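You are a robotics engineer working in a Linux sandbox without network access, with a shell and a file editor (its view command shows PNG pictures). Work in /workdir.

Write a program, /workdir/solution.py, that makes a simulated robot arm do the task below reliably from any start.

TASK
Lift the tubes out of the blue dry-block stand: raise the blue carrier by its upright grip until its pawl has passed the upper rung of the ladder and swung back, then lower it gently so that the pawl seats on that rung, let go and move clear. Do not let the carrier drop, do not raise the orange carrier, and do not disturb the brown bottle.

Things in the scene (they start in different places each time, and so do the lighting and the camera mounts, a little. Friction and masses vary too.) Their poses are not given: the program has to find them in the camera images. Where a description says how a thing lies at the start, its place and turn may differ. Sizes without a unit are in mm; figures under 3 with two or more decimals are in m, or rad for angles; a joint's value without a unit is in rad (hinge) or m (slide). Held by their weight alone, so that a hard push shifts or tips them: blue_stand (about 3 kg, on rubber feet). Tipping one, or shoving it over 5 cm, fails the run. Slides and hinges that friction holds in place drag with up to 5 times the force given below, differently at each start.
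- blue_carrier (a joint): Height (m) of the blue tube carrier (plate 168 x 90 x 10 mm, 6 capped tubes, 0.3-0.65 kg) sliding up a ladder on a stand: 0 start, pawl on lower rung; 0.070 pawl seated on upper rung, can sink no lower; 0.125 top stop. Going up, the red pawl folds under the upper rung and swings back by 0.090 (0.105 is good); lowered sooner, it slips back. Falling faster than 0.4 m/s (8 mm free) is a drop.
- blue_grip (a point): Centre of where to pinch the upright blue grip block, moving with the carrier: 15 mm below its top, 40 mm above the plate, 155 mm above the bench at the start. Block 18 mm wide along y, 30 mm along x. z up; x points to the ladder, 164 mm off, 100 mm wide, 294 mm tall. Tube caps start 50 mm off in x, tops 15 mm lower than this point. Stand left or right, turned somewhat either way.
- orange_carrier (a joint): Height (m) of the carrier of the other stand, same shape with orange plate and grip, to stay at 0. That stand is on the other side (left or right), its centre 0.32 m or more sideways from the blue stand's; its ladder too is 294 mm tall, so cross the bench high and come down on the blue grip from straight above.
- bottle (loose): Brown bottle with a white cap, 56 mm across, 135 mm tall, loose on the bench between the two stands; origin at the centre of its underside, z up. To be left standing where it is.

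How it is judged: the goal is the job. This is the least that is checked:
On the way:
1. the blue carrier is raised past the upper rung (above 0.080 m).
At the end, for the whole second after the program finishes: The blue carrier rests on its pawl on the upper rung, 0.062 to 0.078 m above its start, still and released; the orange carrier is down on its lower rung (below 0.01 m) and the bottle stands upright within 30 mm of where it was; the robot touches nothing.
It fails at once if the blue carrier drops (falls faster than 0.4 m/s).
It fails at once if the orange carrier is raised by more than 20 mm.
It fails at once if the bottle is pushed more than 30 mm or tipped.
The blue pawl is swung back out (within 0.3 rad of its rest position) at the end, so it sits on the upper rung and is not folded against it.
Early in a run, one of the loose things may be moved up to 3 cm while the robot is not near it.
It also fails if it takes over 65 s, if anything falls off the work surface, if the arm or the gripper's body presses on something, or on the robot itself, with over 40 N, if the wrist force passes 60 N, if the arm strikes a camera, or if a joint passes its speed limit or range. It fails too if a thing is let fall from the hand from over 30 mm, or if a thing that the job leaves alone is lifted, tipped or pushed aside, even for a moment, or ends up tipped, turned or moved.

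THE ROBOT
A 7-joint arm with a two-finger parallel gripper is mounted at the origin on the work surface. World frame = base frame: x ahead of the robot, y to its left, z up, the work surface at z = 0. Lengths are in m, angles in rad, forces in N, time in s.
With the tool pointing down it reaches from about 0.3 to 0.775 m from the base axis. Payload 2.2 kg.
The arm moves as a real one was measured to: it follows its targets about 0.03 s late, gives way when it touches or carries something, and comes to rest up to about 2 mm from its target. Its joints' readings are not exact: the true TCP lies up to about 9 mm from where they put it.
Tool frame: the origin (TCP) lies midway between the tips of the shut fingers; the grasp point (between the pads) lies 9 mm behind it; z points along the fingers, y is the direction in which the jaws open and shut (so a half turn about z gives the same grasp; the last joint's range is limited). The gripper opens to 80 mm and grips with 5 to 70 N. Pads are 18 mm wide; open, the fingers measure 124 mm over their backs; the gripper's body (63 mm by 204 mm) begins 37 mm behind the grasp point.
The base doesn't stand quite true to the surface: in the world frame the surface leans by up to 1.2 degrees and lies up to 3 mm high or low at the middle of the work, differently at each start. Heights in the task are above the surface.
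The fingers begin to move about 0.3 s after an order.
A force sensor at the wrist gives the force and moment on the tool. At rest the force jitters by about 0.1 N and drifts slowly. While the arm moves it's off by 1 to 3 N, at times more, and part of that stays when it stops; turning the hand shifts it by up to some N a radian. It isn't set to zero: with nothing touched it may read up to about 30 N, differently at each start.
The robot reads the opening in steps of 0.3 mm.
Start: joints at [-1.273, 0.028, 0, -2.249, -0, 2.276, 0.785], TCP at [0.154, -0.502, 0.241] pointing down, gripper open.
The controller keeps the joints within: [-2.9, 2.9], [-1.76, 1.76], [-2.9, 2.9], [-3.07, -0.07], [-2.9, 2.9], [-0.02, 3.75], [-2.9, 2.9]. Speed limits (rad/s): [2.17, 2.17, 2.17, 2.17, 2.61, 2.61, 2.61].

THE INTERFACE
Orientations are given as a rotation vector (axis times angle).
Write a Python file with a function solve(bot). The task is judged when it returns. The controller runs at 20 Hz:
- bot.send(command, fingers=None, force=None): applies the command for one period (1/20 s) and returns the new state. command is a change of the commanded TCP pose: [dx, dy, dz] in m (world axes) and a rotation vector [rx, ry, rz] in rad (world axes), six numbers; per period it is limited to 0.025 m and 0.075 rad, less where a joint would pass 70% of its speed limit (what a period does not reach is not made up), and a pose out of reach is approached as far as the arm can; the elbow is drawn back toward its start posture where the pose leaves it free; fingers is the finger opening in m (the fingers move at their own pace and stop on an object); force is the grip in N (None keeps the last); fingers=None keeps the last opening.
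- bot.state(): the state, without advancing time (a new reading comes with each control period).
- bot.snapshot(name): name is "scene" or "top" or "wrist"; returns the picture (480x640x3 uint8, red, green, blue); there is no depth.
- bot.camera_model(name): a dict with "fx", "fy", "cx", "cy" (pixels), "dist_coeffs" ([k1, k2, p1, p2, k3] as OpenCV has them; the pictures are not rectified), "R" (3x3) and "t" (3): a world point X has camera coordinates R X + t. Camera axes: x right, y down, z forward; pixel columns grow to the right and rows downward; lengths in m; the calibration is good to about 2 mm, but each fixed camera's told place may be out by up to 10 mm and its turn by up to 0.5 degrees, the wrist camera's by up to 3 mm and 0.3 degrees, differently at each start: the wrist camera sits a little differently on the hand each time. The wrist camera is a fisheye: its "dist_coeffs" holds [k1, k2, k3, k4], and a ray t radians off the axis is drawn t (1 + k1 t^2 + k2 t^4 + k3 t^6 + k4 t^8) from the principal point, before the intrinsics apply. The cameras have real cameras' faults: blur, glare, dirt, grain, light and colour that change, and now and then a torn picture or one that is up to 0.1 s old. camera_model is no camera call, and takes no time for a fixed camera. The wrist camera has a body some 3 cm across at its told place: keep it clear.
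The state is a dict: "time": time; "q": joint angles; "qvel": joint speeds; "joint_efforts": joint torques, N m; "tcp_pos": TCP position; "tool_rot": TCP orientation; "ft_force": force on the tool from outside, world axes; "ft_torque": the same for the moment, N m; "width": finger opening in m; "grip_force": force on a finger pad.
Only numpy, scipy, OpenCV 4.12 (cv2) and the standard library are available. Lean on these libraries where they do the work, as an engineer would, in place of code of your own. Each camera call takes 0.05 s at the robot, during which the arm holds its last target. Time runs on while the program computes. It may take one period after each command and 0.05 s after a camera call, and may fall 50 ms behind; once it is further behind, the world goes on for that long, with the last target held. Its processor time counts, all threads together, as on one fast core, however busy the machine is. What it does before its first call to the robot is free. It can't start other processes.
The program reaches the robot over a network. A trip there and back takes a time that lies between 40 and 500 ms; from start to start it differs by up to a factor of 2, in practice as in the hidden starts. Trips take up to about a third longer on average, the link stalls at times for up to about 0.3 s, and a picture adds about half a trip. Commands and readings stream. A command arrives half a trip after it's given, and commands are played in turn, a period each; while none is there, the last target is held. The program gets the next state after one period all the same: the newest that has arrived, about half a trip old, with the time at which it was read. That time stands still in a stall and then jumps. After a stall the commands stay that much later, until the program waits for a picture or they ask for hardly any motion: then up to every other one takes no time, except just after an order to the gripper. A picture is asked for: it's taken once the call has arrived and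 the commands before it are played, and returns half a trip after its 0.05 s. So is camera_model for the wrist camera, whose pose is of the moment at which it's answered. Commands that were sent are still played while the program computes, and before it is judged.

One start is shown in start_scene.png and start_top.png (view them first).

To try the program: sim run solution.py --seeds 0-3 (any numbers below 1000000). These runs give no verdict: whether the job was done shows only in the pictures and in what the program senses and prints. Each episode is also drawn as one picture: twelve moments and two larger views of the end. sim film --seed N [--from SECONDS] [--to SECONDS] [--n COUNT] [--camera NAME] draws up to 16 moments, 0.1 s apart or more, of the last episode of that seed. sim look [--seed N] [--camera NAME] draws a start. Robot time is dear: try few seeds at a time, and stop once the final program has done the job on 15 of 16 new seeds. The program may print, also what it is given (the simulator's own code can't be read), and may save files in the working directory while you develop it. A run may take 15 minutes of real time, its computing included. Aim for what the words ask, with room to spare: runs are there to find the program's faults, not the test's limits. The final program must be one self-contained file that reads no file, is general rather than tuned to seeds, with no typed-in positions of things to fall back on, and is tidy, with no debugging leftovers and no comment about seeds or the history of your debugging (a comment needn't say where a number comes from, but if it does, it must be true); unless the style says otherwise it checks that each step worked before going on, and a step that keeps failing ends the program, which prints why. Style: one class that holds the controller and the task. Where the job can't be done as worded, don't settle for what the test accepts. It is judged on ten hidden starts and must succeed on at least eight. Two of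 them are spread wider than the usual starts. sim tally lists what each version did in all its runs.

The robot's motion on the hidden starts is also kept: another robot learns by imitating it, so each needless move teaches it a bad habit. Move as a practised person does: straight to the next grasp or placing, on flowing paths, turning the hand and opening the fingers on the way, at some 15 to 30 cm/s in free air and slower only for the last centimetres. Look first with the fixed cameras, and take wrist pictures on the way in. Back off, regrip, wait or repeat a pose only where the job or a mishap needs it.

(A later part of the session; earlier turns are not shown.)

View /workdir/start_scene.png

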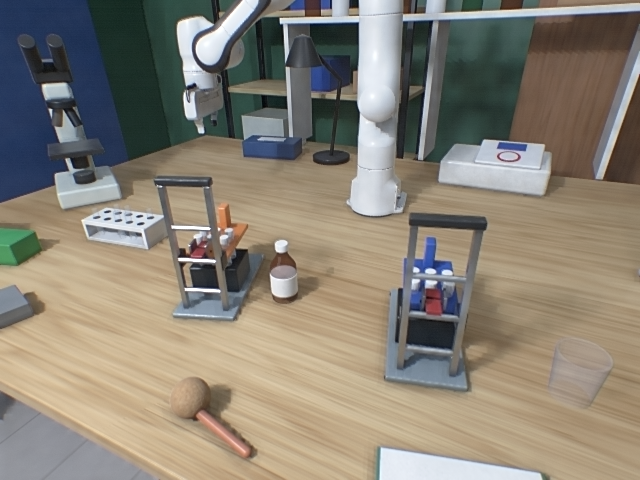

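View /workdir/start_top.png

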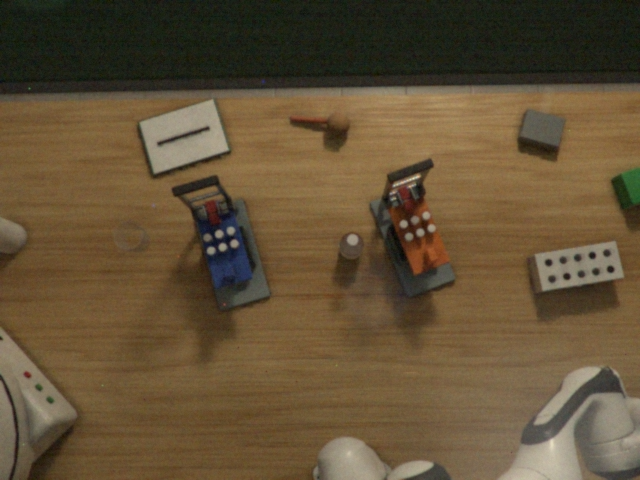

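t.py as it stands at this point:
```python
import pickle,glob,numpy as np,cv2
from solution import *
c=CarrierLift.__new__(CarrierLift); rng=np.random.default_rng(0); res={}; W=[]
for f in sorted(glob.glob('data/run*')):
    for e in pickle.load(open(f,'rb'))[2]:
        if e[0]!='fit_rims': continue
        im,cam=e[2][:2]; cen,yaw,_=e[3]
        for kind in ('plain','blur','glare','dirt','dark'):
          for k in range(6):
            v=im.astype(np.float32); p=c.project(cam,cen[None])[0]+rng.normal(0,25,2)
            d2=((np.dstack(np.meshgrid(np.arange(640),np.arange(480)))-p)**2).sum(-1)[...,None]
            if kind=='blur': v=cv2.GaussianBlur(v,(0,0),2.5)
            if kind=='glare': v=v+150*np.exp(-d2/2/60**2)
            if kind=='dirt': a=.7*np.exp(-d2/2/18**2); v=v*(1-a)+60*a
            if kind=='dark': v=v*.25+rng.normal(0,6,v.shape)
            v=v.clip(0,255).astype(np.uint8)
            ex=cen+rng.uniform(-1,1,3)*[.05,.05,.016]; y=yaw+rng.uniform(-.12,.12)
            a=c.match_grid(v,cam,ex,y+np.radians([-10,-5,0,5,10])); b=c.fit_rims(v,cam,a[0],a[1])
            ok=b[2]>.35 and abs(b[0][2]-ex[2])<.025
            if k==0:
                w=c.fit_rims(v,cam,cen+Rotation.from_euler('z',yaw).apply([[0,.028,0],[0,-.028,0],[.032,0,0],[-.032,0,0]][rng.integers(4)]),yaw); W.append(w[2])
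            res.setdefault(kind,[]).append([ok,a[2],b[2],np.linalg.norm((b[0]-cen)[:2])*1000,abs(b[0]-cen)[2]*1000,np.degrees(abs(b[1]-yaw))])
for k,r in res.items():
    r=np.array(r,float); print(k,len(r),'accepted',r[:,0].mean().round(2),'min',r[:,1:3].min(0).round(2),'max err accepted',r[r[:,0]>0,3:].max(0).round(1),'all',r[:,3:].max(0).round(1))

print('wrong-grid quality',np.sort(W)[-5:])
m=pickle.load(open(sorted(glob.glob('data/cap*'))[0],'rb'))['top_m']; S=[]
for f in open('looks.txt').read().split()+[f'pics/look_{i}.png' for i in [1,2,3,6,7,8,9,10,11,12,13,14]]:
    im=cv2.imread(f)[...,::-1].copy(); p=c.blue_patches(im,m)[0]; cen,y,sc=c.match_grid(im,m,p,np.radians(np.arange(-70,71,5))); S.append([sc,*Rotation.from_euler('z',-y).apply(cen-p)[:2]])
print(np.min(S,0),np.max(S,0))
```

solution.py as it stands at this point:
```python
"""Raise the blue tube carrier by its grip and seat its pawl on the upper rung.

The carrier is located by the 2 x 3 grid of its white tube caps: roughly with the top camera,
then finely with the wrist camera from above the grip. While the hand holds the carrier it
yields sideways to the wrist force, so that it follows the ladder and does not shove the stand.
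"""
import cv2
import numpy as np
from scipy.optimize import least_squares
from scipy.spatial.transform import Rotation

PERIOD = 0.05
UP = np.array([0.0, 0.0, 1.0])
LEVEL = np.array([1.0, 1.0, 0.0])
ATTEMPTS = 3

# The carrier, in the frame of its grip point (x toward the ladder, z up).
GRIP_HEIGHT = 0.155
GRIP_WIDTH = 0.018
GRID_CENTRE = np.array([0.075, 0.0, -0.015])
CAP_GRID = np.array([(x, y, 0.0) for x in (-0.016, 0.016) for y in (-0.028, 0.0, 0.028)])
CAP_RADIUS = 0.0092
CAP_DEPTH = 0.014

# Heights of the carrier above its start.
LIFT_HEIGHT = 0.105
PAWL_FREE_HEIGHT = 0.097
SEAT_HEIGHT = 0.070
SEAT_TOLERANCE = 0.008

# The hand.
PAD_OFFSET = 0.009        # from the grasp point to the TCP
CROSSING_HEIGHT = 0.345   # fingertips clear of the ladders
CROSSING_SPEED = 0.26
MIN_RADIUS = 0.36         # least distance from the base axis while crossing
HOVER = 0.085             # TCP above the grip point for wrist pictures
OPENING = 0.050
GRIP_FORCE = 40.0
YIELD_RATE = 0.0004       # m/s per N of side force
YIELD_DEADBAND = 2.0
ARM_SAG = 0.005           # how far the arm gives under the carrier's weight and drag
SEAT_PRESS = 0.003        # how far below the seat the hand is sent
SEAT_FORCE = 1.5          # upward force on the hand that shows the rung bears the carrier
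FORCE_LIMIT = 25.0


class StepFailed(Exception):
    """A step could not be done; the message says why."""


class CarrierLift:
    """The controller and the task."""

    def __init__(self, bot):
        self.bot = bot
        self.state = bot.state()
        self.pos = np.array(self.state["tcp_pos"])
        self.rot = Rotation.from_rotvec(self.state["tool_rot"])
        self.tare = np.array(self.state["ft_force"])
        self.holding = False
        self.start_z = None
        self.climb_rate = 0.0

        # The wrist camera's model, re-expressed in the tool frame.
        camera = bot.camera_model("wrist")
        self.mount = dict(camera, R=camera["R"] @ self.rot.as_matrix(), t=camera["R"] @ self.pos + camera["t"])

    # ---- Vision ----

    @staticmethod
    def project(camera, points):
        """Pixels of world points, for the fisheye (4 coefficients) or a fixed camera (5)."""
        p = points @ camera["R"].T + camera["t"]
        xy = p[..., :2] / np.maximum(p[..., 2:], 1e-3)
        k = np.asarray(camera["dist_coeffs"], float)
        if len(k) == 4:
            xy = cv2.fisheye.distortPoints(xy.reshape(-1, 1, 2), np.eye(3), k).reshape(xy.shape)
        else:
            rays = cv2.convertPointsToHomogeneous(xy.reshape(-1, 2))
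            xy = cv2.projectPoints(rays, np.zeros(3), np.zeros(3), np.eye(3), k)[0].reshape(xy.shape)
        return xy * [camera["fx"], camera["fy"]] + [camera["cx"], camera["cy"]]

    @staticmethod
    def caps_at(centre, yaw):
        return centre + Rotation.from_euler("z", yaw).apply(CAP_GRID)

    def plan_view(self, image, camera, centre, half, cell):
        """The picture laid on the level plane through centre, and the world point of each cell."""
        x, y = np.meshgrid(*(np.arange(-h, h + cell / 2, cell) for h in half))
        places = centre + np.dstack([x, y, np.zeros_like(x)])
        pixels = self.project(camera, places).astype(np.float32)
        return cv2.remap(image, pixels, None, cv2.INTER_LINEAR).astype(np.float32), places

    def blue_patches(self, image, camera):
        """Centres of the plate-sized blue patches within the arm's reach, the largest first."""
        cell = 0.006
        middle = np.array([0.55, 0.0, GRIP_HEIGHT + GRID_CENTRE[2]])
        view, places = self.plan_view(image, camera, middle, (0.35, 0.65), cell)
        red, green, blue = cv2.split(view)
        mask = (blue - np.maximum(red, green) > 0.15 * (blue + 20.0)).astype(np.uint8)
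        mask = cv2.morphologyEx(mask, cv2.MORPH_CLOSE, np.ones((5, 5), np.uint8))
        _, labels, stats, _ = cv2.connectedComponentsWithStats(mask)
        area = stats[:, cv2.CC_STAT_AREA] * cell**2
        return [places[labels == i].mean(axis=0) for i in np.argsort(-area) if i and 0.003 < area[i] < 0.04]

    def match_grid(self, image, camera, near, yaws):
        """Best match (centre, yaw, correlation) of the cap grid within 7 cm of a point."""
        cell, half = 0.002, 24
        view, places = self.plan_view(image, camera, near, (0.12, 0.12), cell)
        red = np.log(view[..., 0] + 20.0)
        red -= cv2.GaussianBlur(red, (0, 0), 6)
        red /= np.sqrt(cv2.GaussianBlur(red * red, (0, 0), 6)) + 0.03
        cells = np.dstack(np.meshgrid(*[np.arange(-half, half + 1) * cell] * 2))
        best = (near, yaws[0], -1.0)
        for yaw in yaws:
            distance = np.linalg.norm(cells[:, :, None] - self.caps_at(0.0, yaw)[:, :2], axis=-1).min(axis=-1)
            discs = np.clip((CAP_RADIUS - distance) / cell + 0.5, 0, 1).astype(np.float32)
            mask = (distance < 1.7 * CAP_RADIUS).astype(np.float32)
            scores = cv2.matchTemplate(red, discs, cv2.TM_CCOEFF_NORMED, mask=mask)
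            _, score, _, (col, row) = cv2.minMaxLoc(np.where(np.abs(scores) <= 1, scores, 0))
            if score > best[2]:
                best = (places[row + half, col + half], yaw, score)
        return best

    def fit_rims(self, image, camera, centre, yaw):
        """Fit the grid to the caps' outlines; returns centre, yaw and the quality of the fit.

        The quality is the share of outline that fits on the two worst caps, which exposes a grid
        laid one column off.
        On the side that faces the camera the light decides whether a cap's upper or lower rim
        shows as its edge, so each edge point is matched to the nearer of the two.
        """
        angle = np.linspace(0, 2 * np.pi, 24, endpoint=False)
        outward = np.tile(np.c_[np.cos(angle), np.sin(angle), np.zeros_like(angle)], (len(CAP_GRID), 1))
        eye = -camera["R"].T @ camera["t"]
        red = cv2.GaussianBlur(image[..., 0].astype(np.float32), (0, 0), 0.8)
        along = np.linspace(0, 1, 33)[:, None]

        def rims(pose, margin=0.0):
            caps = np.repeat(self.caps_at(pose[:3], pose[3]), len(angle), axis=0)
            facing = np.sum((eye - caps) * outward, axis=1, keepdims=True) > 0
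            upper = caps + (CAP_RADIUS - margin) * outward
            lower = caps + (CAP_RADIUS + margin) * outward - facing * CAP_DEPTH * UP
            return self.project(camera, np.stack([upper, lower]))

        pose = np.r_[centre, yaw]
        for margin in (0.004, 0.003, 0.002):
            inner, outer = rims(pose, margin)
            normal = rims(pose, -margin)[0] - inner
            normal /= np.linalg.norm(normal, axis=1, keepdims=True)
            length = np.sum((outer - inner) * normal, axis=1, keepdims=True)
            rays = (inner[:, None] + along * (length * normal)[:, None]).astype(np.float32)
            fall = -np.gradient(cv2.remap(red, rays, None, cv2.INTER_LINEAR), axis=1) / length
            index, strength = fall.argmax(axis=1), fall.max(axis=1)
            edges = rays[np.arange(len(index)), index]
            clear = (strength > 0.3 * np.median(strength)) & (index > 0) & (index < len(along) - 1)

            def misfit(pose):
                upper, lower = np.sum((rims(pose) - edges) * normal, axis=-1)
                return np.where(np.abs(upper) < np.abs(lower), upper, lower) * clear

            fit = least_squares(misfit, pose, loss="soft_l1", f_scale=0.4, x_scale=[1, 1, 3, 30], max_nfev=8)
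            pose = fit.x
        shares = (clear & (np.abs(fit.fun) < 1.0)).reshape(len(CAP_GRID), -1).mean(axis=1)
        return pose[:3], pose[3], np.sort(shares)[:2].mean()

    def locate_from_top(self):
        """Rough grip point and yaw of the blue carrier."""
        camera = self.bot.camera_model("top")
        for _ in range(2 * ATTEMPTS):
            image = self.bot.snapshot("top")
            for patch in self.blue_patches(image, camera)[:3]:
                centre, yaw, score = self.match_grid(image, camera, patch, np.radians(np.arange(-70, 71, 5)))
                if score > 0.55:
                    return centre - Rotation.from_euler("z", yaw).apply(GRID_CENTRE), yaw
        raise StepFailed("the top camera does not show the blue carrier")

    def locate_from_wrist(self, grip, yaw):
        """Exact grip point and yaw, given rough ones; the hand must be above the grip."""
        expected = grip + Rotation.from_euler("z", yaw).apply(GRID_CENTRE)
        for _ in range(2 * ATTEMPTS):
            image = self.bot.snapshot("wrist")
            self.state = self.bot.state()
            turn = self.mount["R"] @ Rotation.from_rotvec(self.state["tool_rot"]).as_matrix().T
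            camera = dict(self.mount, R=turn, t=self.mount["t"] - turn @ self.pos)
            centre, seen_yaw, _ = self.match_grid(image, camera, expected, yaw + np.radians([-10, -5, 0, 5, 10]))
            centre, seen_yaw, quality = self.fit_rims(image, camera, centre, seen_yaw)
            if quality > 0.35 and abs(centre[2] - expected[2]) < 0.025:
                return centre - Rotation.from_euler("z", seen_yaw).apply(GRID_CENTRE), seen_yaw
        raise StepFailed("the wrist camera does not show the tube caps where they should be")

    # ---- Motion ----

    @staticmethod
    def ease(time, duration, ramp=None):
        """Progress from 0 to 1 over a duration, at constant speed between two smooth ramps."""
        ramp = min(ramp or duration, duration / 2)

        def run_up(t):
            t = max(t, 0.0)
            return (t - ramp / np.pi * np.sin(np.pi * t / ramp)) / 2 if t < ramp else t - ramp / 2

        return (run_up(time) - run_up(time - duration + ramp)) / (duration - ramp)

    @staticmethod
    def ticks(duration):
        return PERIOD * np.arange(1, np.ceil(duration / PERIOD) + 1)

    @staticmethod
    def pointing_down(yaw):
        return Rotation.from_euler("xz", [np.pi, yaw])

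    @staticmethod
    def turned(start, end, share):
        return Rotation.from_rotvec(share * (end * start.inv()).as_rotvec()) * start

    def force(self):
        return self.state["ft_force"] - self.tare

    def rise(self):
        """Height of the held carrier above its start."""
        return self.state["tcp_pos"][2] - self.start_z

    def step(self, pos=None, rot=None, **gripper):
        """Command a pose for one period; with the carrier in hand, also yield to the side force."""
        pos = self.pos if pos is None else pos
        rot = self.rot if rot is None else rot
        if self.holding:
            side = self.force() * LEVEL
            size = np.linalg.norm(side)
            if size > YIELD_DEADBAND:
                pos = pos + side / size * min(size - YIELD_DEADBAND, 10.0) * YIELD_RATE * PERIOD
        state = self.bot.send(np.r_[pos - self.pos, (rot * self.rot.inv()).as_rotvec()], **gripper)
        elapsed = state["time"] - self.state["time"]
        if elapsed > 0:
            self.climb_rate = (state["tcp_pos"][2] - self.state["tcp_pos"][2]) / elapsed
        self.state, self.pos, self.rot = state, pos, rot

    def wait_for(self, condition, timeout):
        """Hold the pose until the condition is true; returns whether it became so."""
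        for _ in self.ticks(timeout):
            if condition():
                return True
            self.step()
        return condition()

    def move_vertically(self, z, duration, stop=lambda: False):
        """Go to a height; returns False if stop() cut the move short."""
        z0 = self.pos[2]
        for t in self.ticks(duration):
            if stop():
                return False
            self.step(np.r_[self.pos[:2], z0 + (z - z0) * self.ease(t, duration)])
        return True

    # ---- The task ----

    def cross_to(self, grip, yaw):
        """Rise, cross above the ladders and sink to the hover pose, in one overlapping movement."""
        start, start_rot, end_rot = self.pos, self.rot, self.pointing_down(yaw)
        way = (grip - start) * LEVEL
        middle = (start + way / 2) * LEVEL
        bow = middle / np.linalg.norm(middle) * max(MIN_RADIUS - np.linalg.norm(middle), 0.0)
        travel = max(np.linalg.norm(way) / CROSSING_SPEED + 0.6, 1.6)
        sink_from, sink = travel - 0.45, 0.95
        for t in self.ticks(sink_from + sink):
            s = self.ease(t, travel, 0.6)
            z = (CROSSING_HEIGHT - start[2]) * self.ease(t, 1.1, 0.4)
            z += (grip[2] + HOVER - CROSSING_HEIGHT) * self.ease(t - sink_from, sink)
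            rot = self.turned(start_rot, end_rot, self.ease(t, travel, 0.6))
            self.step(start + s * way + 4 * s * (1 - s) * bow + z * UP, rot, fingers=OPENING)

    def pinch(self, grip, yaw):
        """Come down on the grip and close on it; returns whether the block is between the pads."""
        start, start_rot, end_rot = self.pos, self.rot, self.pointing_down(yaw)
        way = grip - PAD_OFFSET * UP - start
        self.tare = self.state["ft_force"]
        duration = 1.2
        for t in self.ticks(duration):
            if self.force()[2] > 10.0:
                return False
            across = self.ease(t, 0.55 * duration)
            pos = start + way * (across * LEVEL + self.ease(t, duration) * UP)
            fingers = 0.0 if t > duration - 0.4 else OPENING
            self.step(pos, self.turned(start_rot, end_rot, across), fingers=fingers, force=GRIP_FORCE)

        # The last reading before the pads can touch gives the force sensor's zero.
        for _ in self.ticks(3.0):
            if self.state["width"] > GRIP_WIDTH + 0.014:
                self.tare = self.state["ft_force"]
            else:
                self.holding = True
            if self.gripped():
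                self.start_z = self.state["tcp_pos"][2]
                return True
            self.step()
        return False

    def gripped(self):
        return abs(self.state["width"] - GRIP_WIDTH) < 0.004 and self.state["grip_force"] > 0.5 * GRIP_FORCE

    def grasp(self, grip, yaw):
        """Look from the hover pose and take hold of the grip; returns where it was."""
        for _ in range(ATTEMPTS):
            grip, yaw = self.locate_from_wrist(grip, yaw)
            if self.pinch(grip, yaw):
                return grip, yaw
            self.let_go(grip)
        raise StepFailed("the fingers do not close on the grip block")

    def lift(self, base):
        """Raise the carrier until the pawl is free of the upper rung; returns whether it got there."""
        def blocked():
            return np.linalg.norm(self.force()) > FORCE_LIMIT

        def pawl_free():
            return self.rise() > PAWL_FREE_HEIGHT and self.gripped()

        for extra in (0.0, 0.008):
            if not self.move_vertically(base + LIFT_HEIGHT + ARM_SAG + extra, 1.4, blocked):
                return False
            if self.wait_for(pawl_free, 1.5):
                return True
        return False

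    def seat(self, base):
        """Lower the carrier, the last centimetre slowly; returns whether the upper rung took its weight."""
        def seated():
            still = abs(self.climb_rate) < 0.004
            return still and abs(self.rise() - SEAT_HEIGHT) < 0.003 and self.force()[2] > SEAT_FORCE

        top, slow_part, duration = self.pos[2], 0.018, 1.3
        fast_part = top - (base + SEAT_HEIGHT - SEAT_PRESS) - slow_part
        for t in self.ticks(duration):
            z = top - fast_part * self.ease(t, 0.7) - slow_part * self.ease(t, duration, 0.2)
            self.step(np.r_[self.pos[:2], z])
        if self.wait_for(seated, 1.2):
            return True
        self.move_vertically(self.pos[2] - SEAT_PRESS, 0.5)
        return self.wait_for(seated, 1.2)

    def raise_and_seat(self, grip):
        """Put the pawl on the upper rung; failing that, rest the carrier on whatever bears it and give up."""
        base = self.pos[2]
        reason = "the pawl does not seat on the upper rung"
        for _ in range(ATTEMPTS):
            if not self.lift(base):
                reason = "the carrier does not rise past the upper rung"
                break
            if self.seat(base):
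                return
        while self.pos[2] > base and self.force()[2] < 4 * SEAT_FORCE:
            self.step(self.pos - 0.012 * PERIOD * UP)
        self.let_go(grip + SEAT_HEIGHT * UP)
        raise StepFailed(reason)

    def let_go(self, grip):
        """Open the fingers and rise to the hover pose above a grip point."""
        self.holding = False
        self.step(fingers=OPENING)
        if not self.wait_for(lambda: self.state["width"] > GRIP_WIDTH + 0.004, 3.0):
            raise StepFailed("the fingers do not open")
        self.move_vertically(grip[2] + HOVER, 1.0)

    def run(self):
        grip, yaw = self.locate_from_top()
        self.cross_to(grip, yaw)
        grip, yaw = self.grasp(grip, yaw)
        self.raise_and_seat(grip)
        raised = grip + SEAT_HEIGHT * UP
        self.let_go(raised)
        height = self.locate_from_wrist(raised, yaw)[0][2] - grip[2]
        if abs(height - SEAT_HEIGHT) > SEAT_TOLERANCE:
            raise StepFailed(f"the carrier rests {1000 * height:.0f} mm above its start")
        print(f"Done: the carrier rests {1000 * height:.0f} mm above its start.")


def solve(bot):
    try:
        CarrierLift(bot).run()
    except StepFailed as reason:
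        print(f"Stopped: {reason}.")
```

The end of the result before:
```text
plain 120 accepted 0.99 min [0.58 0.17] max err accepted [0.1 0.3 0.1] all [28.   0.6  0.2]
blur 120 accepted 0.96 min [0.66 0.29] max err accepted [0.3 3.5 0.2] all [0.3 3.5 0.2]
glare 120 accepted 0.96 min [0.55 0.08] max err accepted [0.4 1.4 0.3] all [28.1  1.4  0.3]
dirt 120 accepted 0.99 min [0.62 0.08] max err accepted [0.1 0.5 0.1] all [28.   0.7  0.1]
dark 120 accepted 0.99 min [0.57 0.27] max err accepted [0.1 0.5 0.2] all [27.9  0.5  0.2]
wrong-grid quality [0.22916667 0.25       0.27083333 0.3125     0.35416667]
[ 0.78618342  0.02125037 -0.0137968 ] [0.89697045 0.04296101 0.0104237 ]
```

```bash
cd /workdir; python3 - <<'E'
s=open('solution.py').read()
s=s.replace('''    def locate_from_top(self):''','''    def measure_grid(self, image, camera, near, yaw):
        """Match and fit the grid in a close picture; if the fit is poor, also try it one column over."""
        centre, yaw, _ = self.match_grid(image, camera, near, yaw + np.radians([-10, -5, 0, 5, 10]))
        fits = [self.fit_rims(image, camera, centre, yaw)]
        if fits[0][2] < 0.6:
            column = Rotation.from_euler("z", yaw).apply(CAP_GRID[1] - CAP_GRID[0])
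            fits += [self.fit_rims(image, camera, centre + side * column, yaw) for side in (-1, 1)]
        return max(fits, key=lambda fit: fit[2])

    def locate_from_top(self):''')
a=s.index("            centre, seen_yaw, _ = self.match_grid"); b=s.index("            if quality > 0.35")
s=s[:a]+"            centre, seen_yaw, quality = self.measure_grid(image, camera, expected, yaw)\n"+s[b:]
open('solution.py','w').write(s)
t=open('t.py').read().replace("a=c.match_grid(v,cam,ex,y+np.radians([-10,-5,0,5,10])); b=c.fit_rims(v,cam,a[0],a[1])","b=c.measure_grid(v,cam,ex,y); a=b")
open('t.py','w').write(t)
E
python3 t.py && sim run solution.py --seeds 100-107 | grep -v -e drawn -e printed
```

```text
plain 120 accepted 1.0 min [0.6 0.6] max err accepted [0.1 0.3 0.1] all [0.1 0.3 0.1]
blur 120 accepted 0.96 min [0.29 0.29] max err accepted [0.3 3.5 0.2] all [0.3 3.5 0.2]
glare 120 accepted 0.98 min [0.25 0.25] max err accepted [0.4 1.4 0.3] all [0.4 1.4 0.3]
dirt 120 accepted 1.0 min [0.5 0.5] max err accepted [0.1 0.5 0.1] all [0.1 0.5 0.1]
dark 120 accepted 1.0 min [0.6 0.6] max err accepted [0.1 0.5 0.2] all [0.1 0.5 0.2]
wrong-grid quality [0.22916667 0.25       0.27083333 0.3125     0.35416667]
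[ 0.78618342  0.02125037 -0.0137968 ] [0.89697045 0.04296101 0.0104237 ]
seed 100: ran (14.01 s, 0.07 s of it while the program computed)
  peaks (forces smoothed over 0.04 s; joint_speed as a share of its limit): {'wrist_N': 8.91, 'joint_speed': 0.37}
    Done: the carrier rests 69 mm above its start.
seed 101: ran (12.66 s, 0.07 s of it while the program computed)
  peaks (forces smoothed over 0.04 s; joint_speed as a share of its limit): {'wrist_N': 8.85, 'joint_speed': 0.22}
    Done: the carrier rests 70 mm above its start.
seed 102: ran (14.17 s, 0.07 s of it while the program computed)
  peaks (forces smoothed over 0.04 s; joint_speed as a share of its limit): {'wrist_N': 9.16, 'joint_speed': 0.43}
    Done: the carrier rests 68 mm above its start.
seed 103: ran (12.2 s, 0.07 s of it while the program computed)
  peaks (forces smoothed over 0.04 s; joint_speed as a share of its limit): {'wrist_N': 8.8, 'joint_speed': 0.24}
    Done: the carrier rests 69 mm above its start.
seed 104: ran (12.9 s, 0.06 s of it while the program computed)
  peaks (forces smoothed over 0.04 s; joint_speed as a share of its limit): {'wrist_N': 7.95, 'joint_speed': 0.32}
    Done: the carrier rests 69 mm above its start.
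seed 105: ran (14.02 s, 0.07 s of it while the program computed)
  peaks (forces smoothed over 0.04 s; joint_speed as a share of its limit): {'wrist_N': 9.98, 'joint_speed': 0.32}
    Done: the carrier rests 70 mm above its start.
seed 106: ran (11.42 s, 0.07 s of it while the program computed)
  peaks (forces smoothed over 0.04 s; joint_speed as a share of its limit): {'wrist_N': 7.24, 'joint_speed': 0.22}
    Done: the carrier rests 70 mm above its start.
seed 107: ran (13.96 s, 0.07 s of it while the program computed)
  peaks (forces smoothed over 0.04 s; joint_speed as a share of its limit): {'wrist_N': 11.75, 'joint_speed': 0.31}
    Done: the carrier rests 69 mm above its start.
8 run
```

```bash
cd /workdir; sim run solution.py --seeds 108-115 | grep -v -e drawn -e printed; sim tally; python3 - <<'E'
import cv2,glob,numpy as np,os
T=[]
for s in range(100,116):
    f=sorted(glob.glob(f'pics/film_*_{s}.png'),key=os.path.getmtime)
    if not f: print('no film',s); continue
    im=cv2.imread(f[-1]); T.append(np.hstack([im[:225,:300],im[450:675,900:],cv2.resize(im[675:,:600],(300,225),interpolation=cv2.INTER_AREA)]))
cv2.imwrite('m.png',np.vstack([np.hstack(T[i:i+2]) for i in range(0,len(T)-1,2)]))
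E
```

View /workdir/m.png

```text
seed 108: ran (13.46 s, 0.07 s of it while the program computed)
  peaks (forces smoothed over 0.04 s; joint_speed as a share of its limit): {'wrist_N': 9.19, 'joint_speed': 0.31}
    Done: the carrier rests 69 mm above its start.
seed 109: ran (13.17 s, 0.07 s of it while the program computed)
  peaks (forces smoothed over 0.04 s; joint_speed as a share of its limit): {'wrist_N': 9.83, 'joint_speed': 0.23}
    Done: the carrier rests 70 mm above its start.
seed 110: ran (12.09 s, 0.07 s of it while the program computed)
  peaks (forces smoothed over 0.04 s; joint_speed as a share of its limit): {'wrist_N': 11.31, 'joint_speed': 0.25}
    Done: the carrier rests 69 mm above its start.
seed 111: ran (12.36 s, 0.07 s of it while the program computed)
  peaks (forces smoothed over 0.04 s; joint_speed as a share of its limit): {'wrist_N': 8.15, 'joint_speed': 0.31}
    Done: the carrier rests 70 mm above its start.
seed 112: ran (13.57 s, 0.07 s of it while the program computed)
  peaks (forces smoothed over 0.04 s; joint_speed as a share of its limit): {'wrist_N': 7.65, 'joint_speed': 0.31}
    Done: the carrier rests 70 mm above its start.
seed 113: ran (12.79 s, 0.07 s of it while the program computed)
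  peaks (forces smoothed over 0.04 s; joint_speed as a share of its limit): {'wrist_N': 7.18, 'joint_speed': 0.32}
    Done: the carrier rests 70 mm above its start.
seed 114: ran (12.04 s, 0.07 s of it while the program computed)
  peaks (forces smoothed over 0.04 s; joint_speed as a share of its limit): {'wrist_N': 9.57, 'joint_speed': 0.24}
    Done: the carrier rests 70 mm above its start.
seed 115: ran (11.45 s, 0.07 s of it while the program computed)
  peaks (forces smoothed over 0.04 s; joint_speed as a share of its limit): {'wrist_N': 9.08, 'joint_speed': 0.3}
    Done: the carrier rests 70 mm above its start.
8 run
version 1, cap.py: 3 runs, on seeds 1-3; peak wrist force 0 N, highest fall 0 mm, largest shift of a thing to be left alone 0 mm
version 2, hov.py: 3 runs, on seeds 1-2,11; peak wrist force 3 N, highest fall 0 mm, largest shift of a thing to be left alone 0 mm
version 3, dev.py: 2 runs, on seeds 1-2; peak wrist force 10 N, highest fall 0 mm, largest shift of a thing to be left alone 0 mm
version 4, dev.py: 4 runs, on seeds 9-12; peak wrist force 13 N, highest fall 0 mm, largest shift of a thing to be left alone 0 mm
version 5, dev.py: 4 runs, on seeds 11,32,53,59; peak wrist force 11 N, highest fall 0 mm, largest shift of a thing to be left alone 0 mm
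version 6, solution.py as it stands: 16 runs, on seeds 100-115; peak wrist force 12 N, highest fall 0 mm, largest shift of a thing to be left alone 0 mm
```

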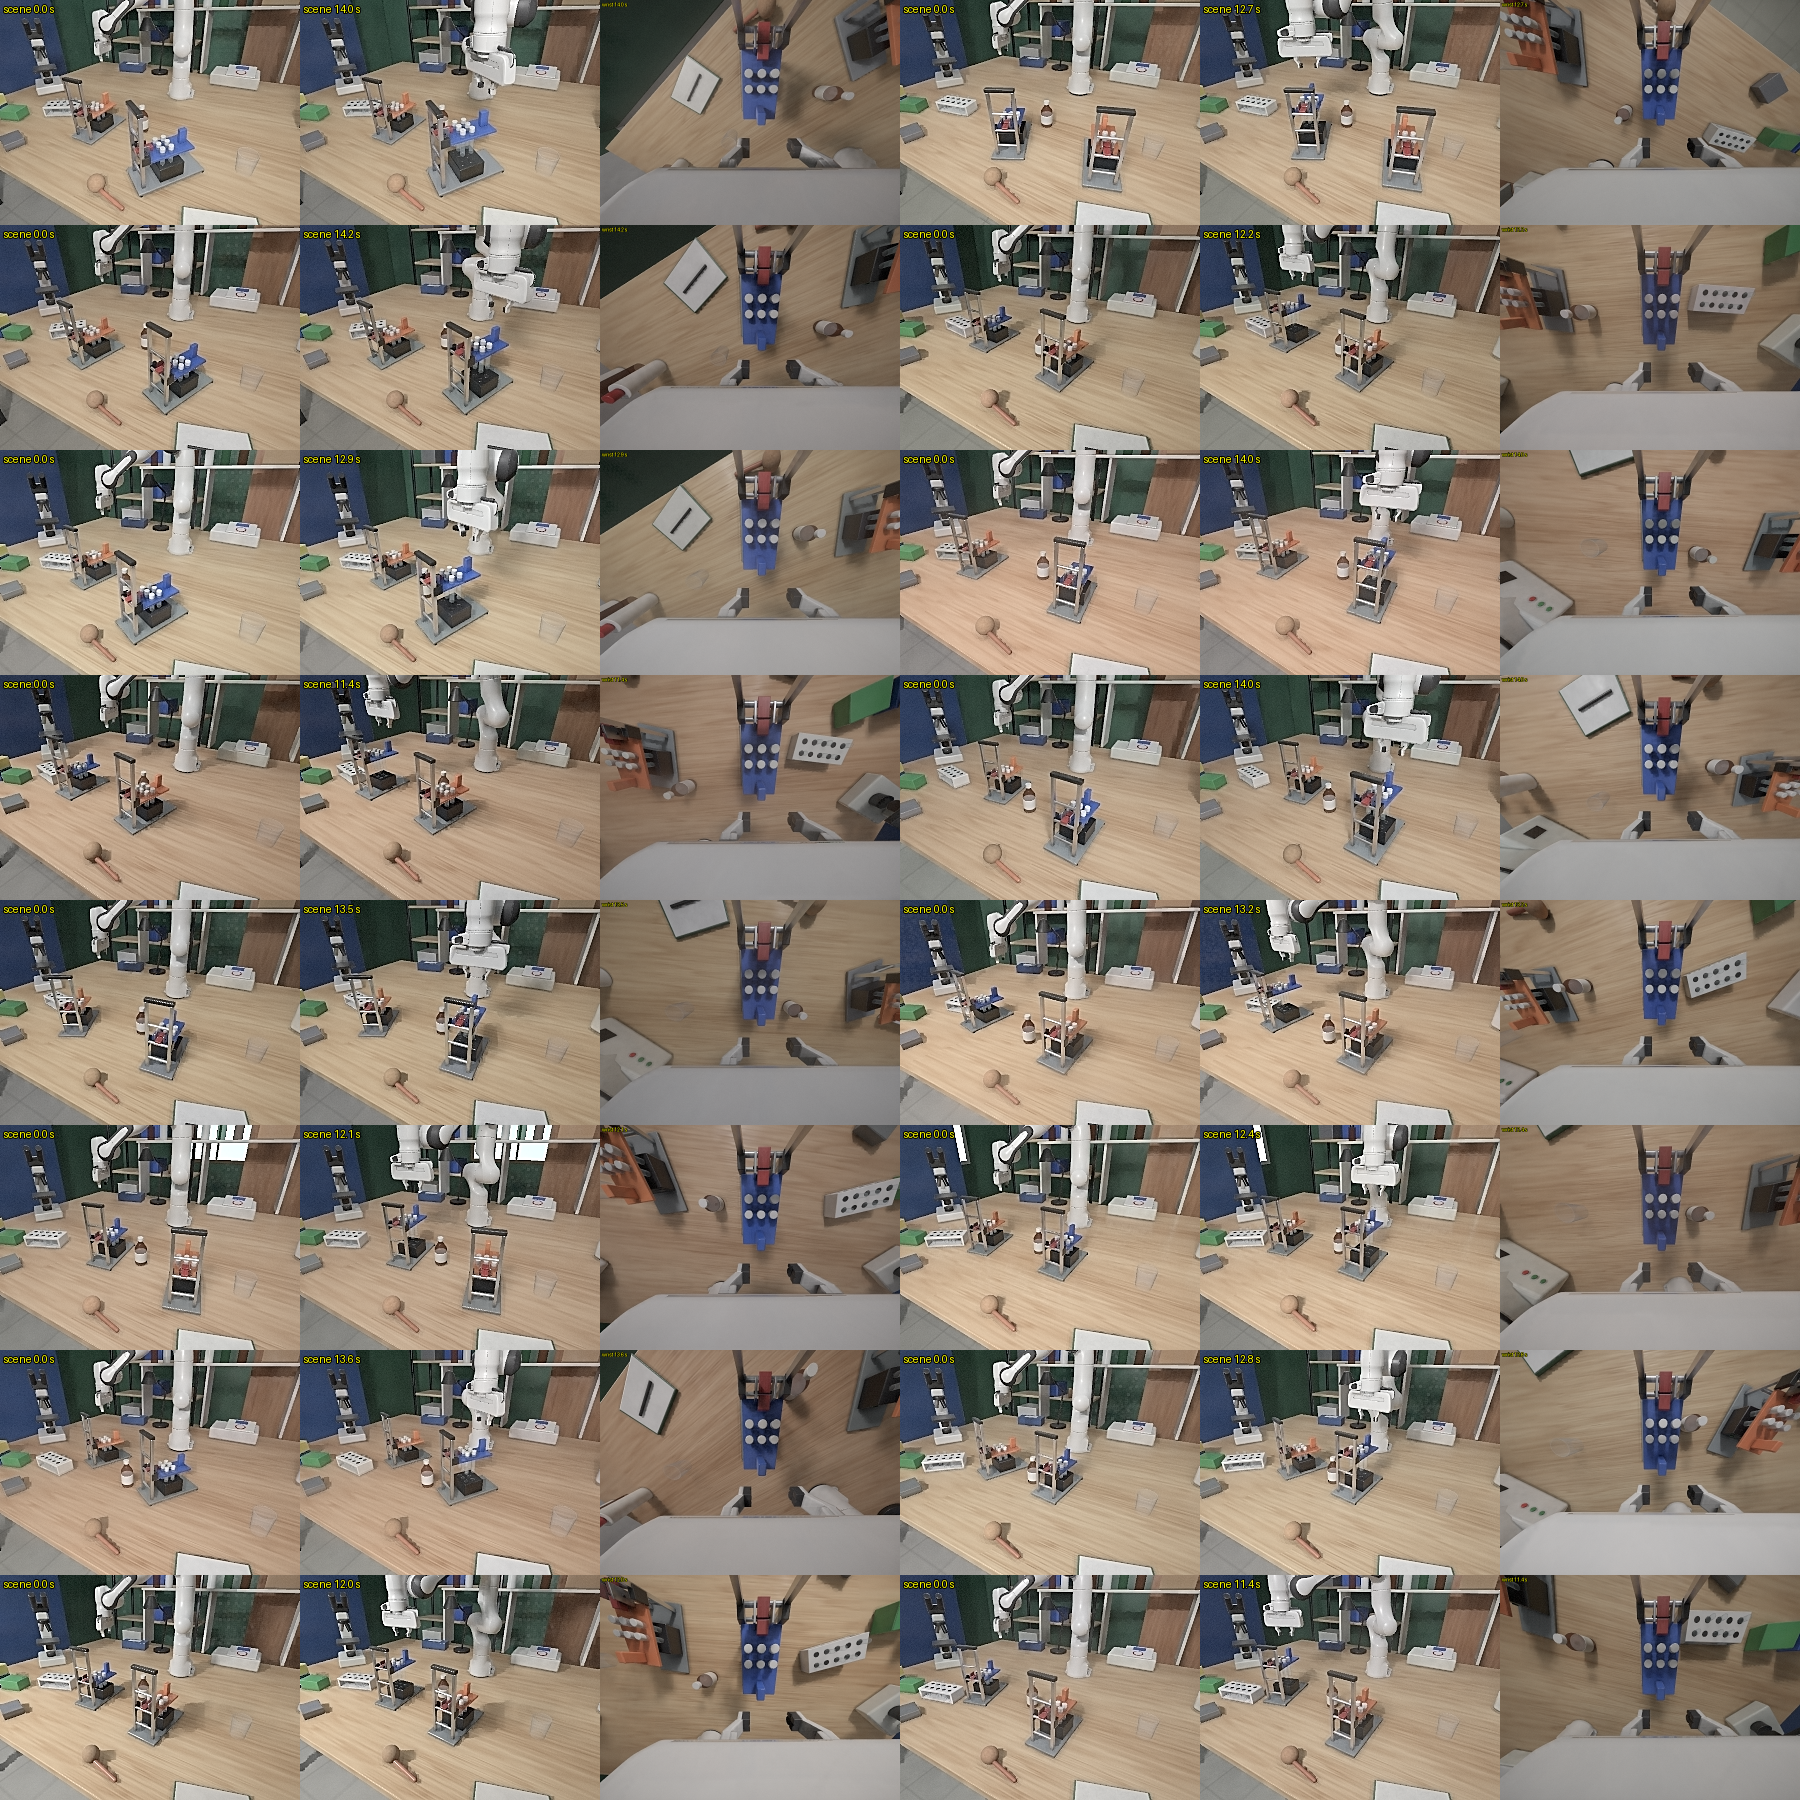

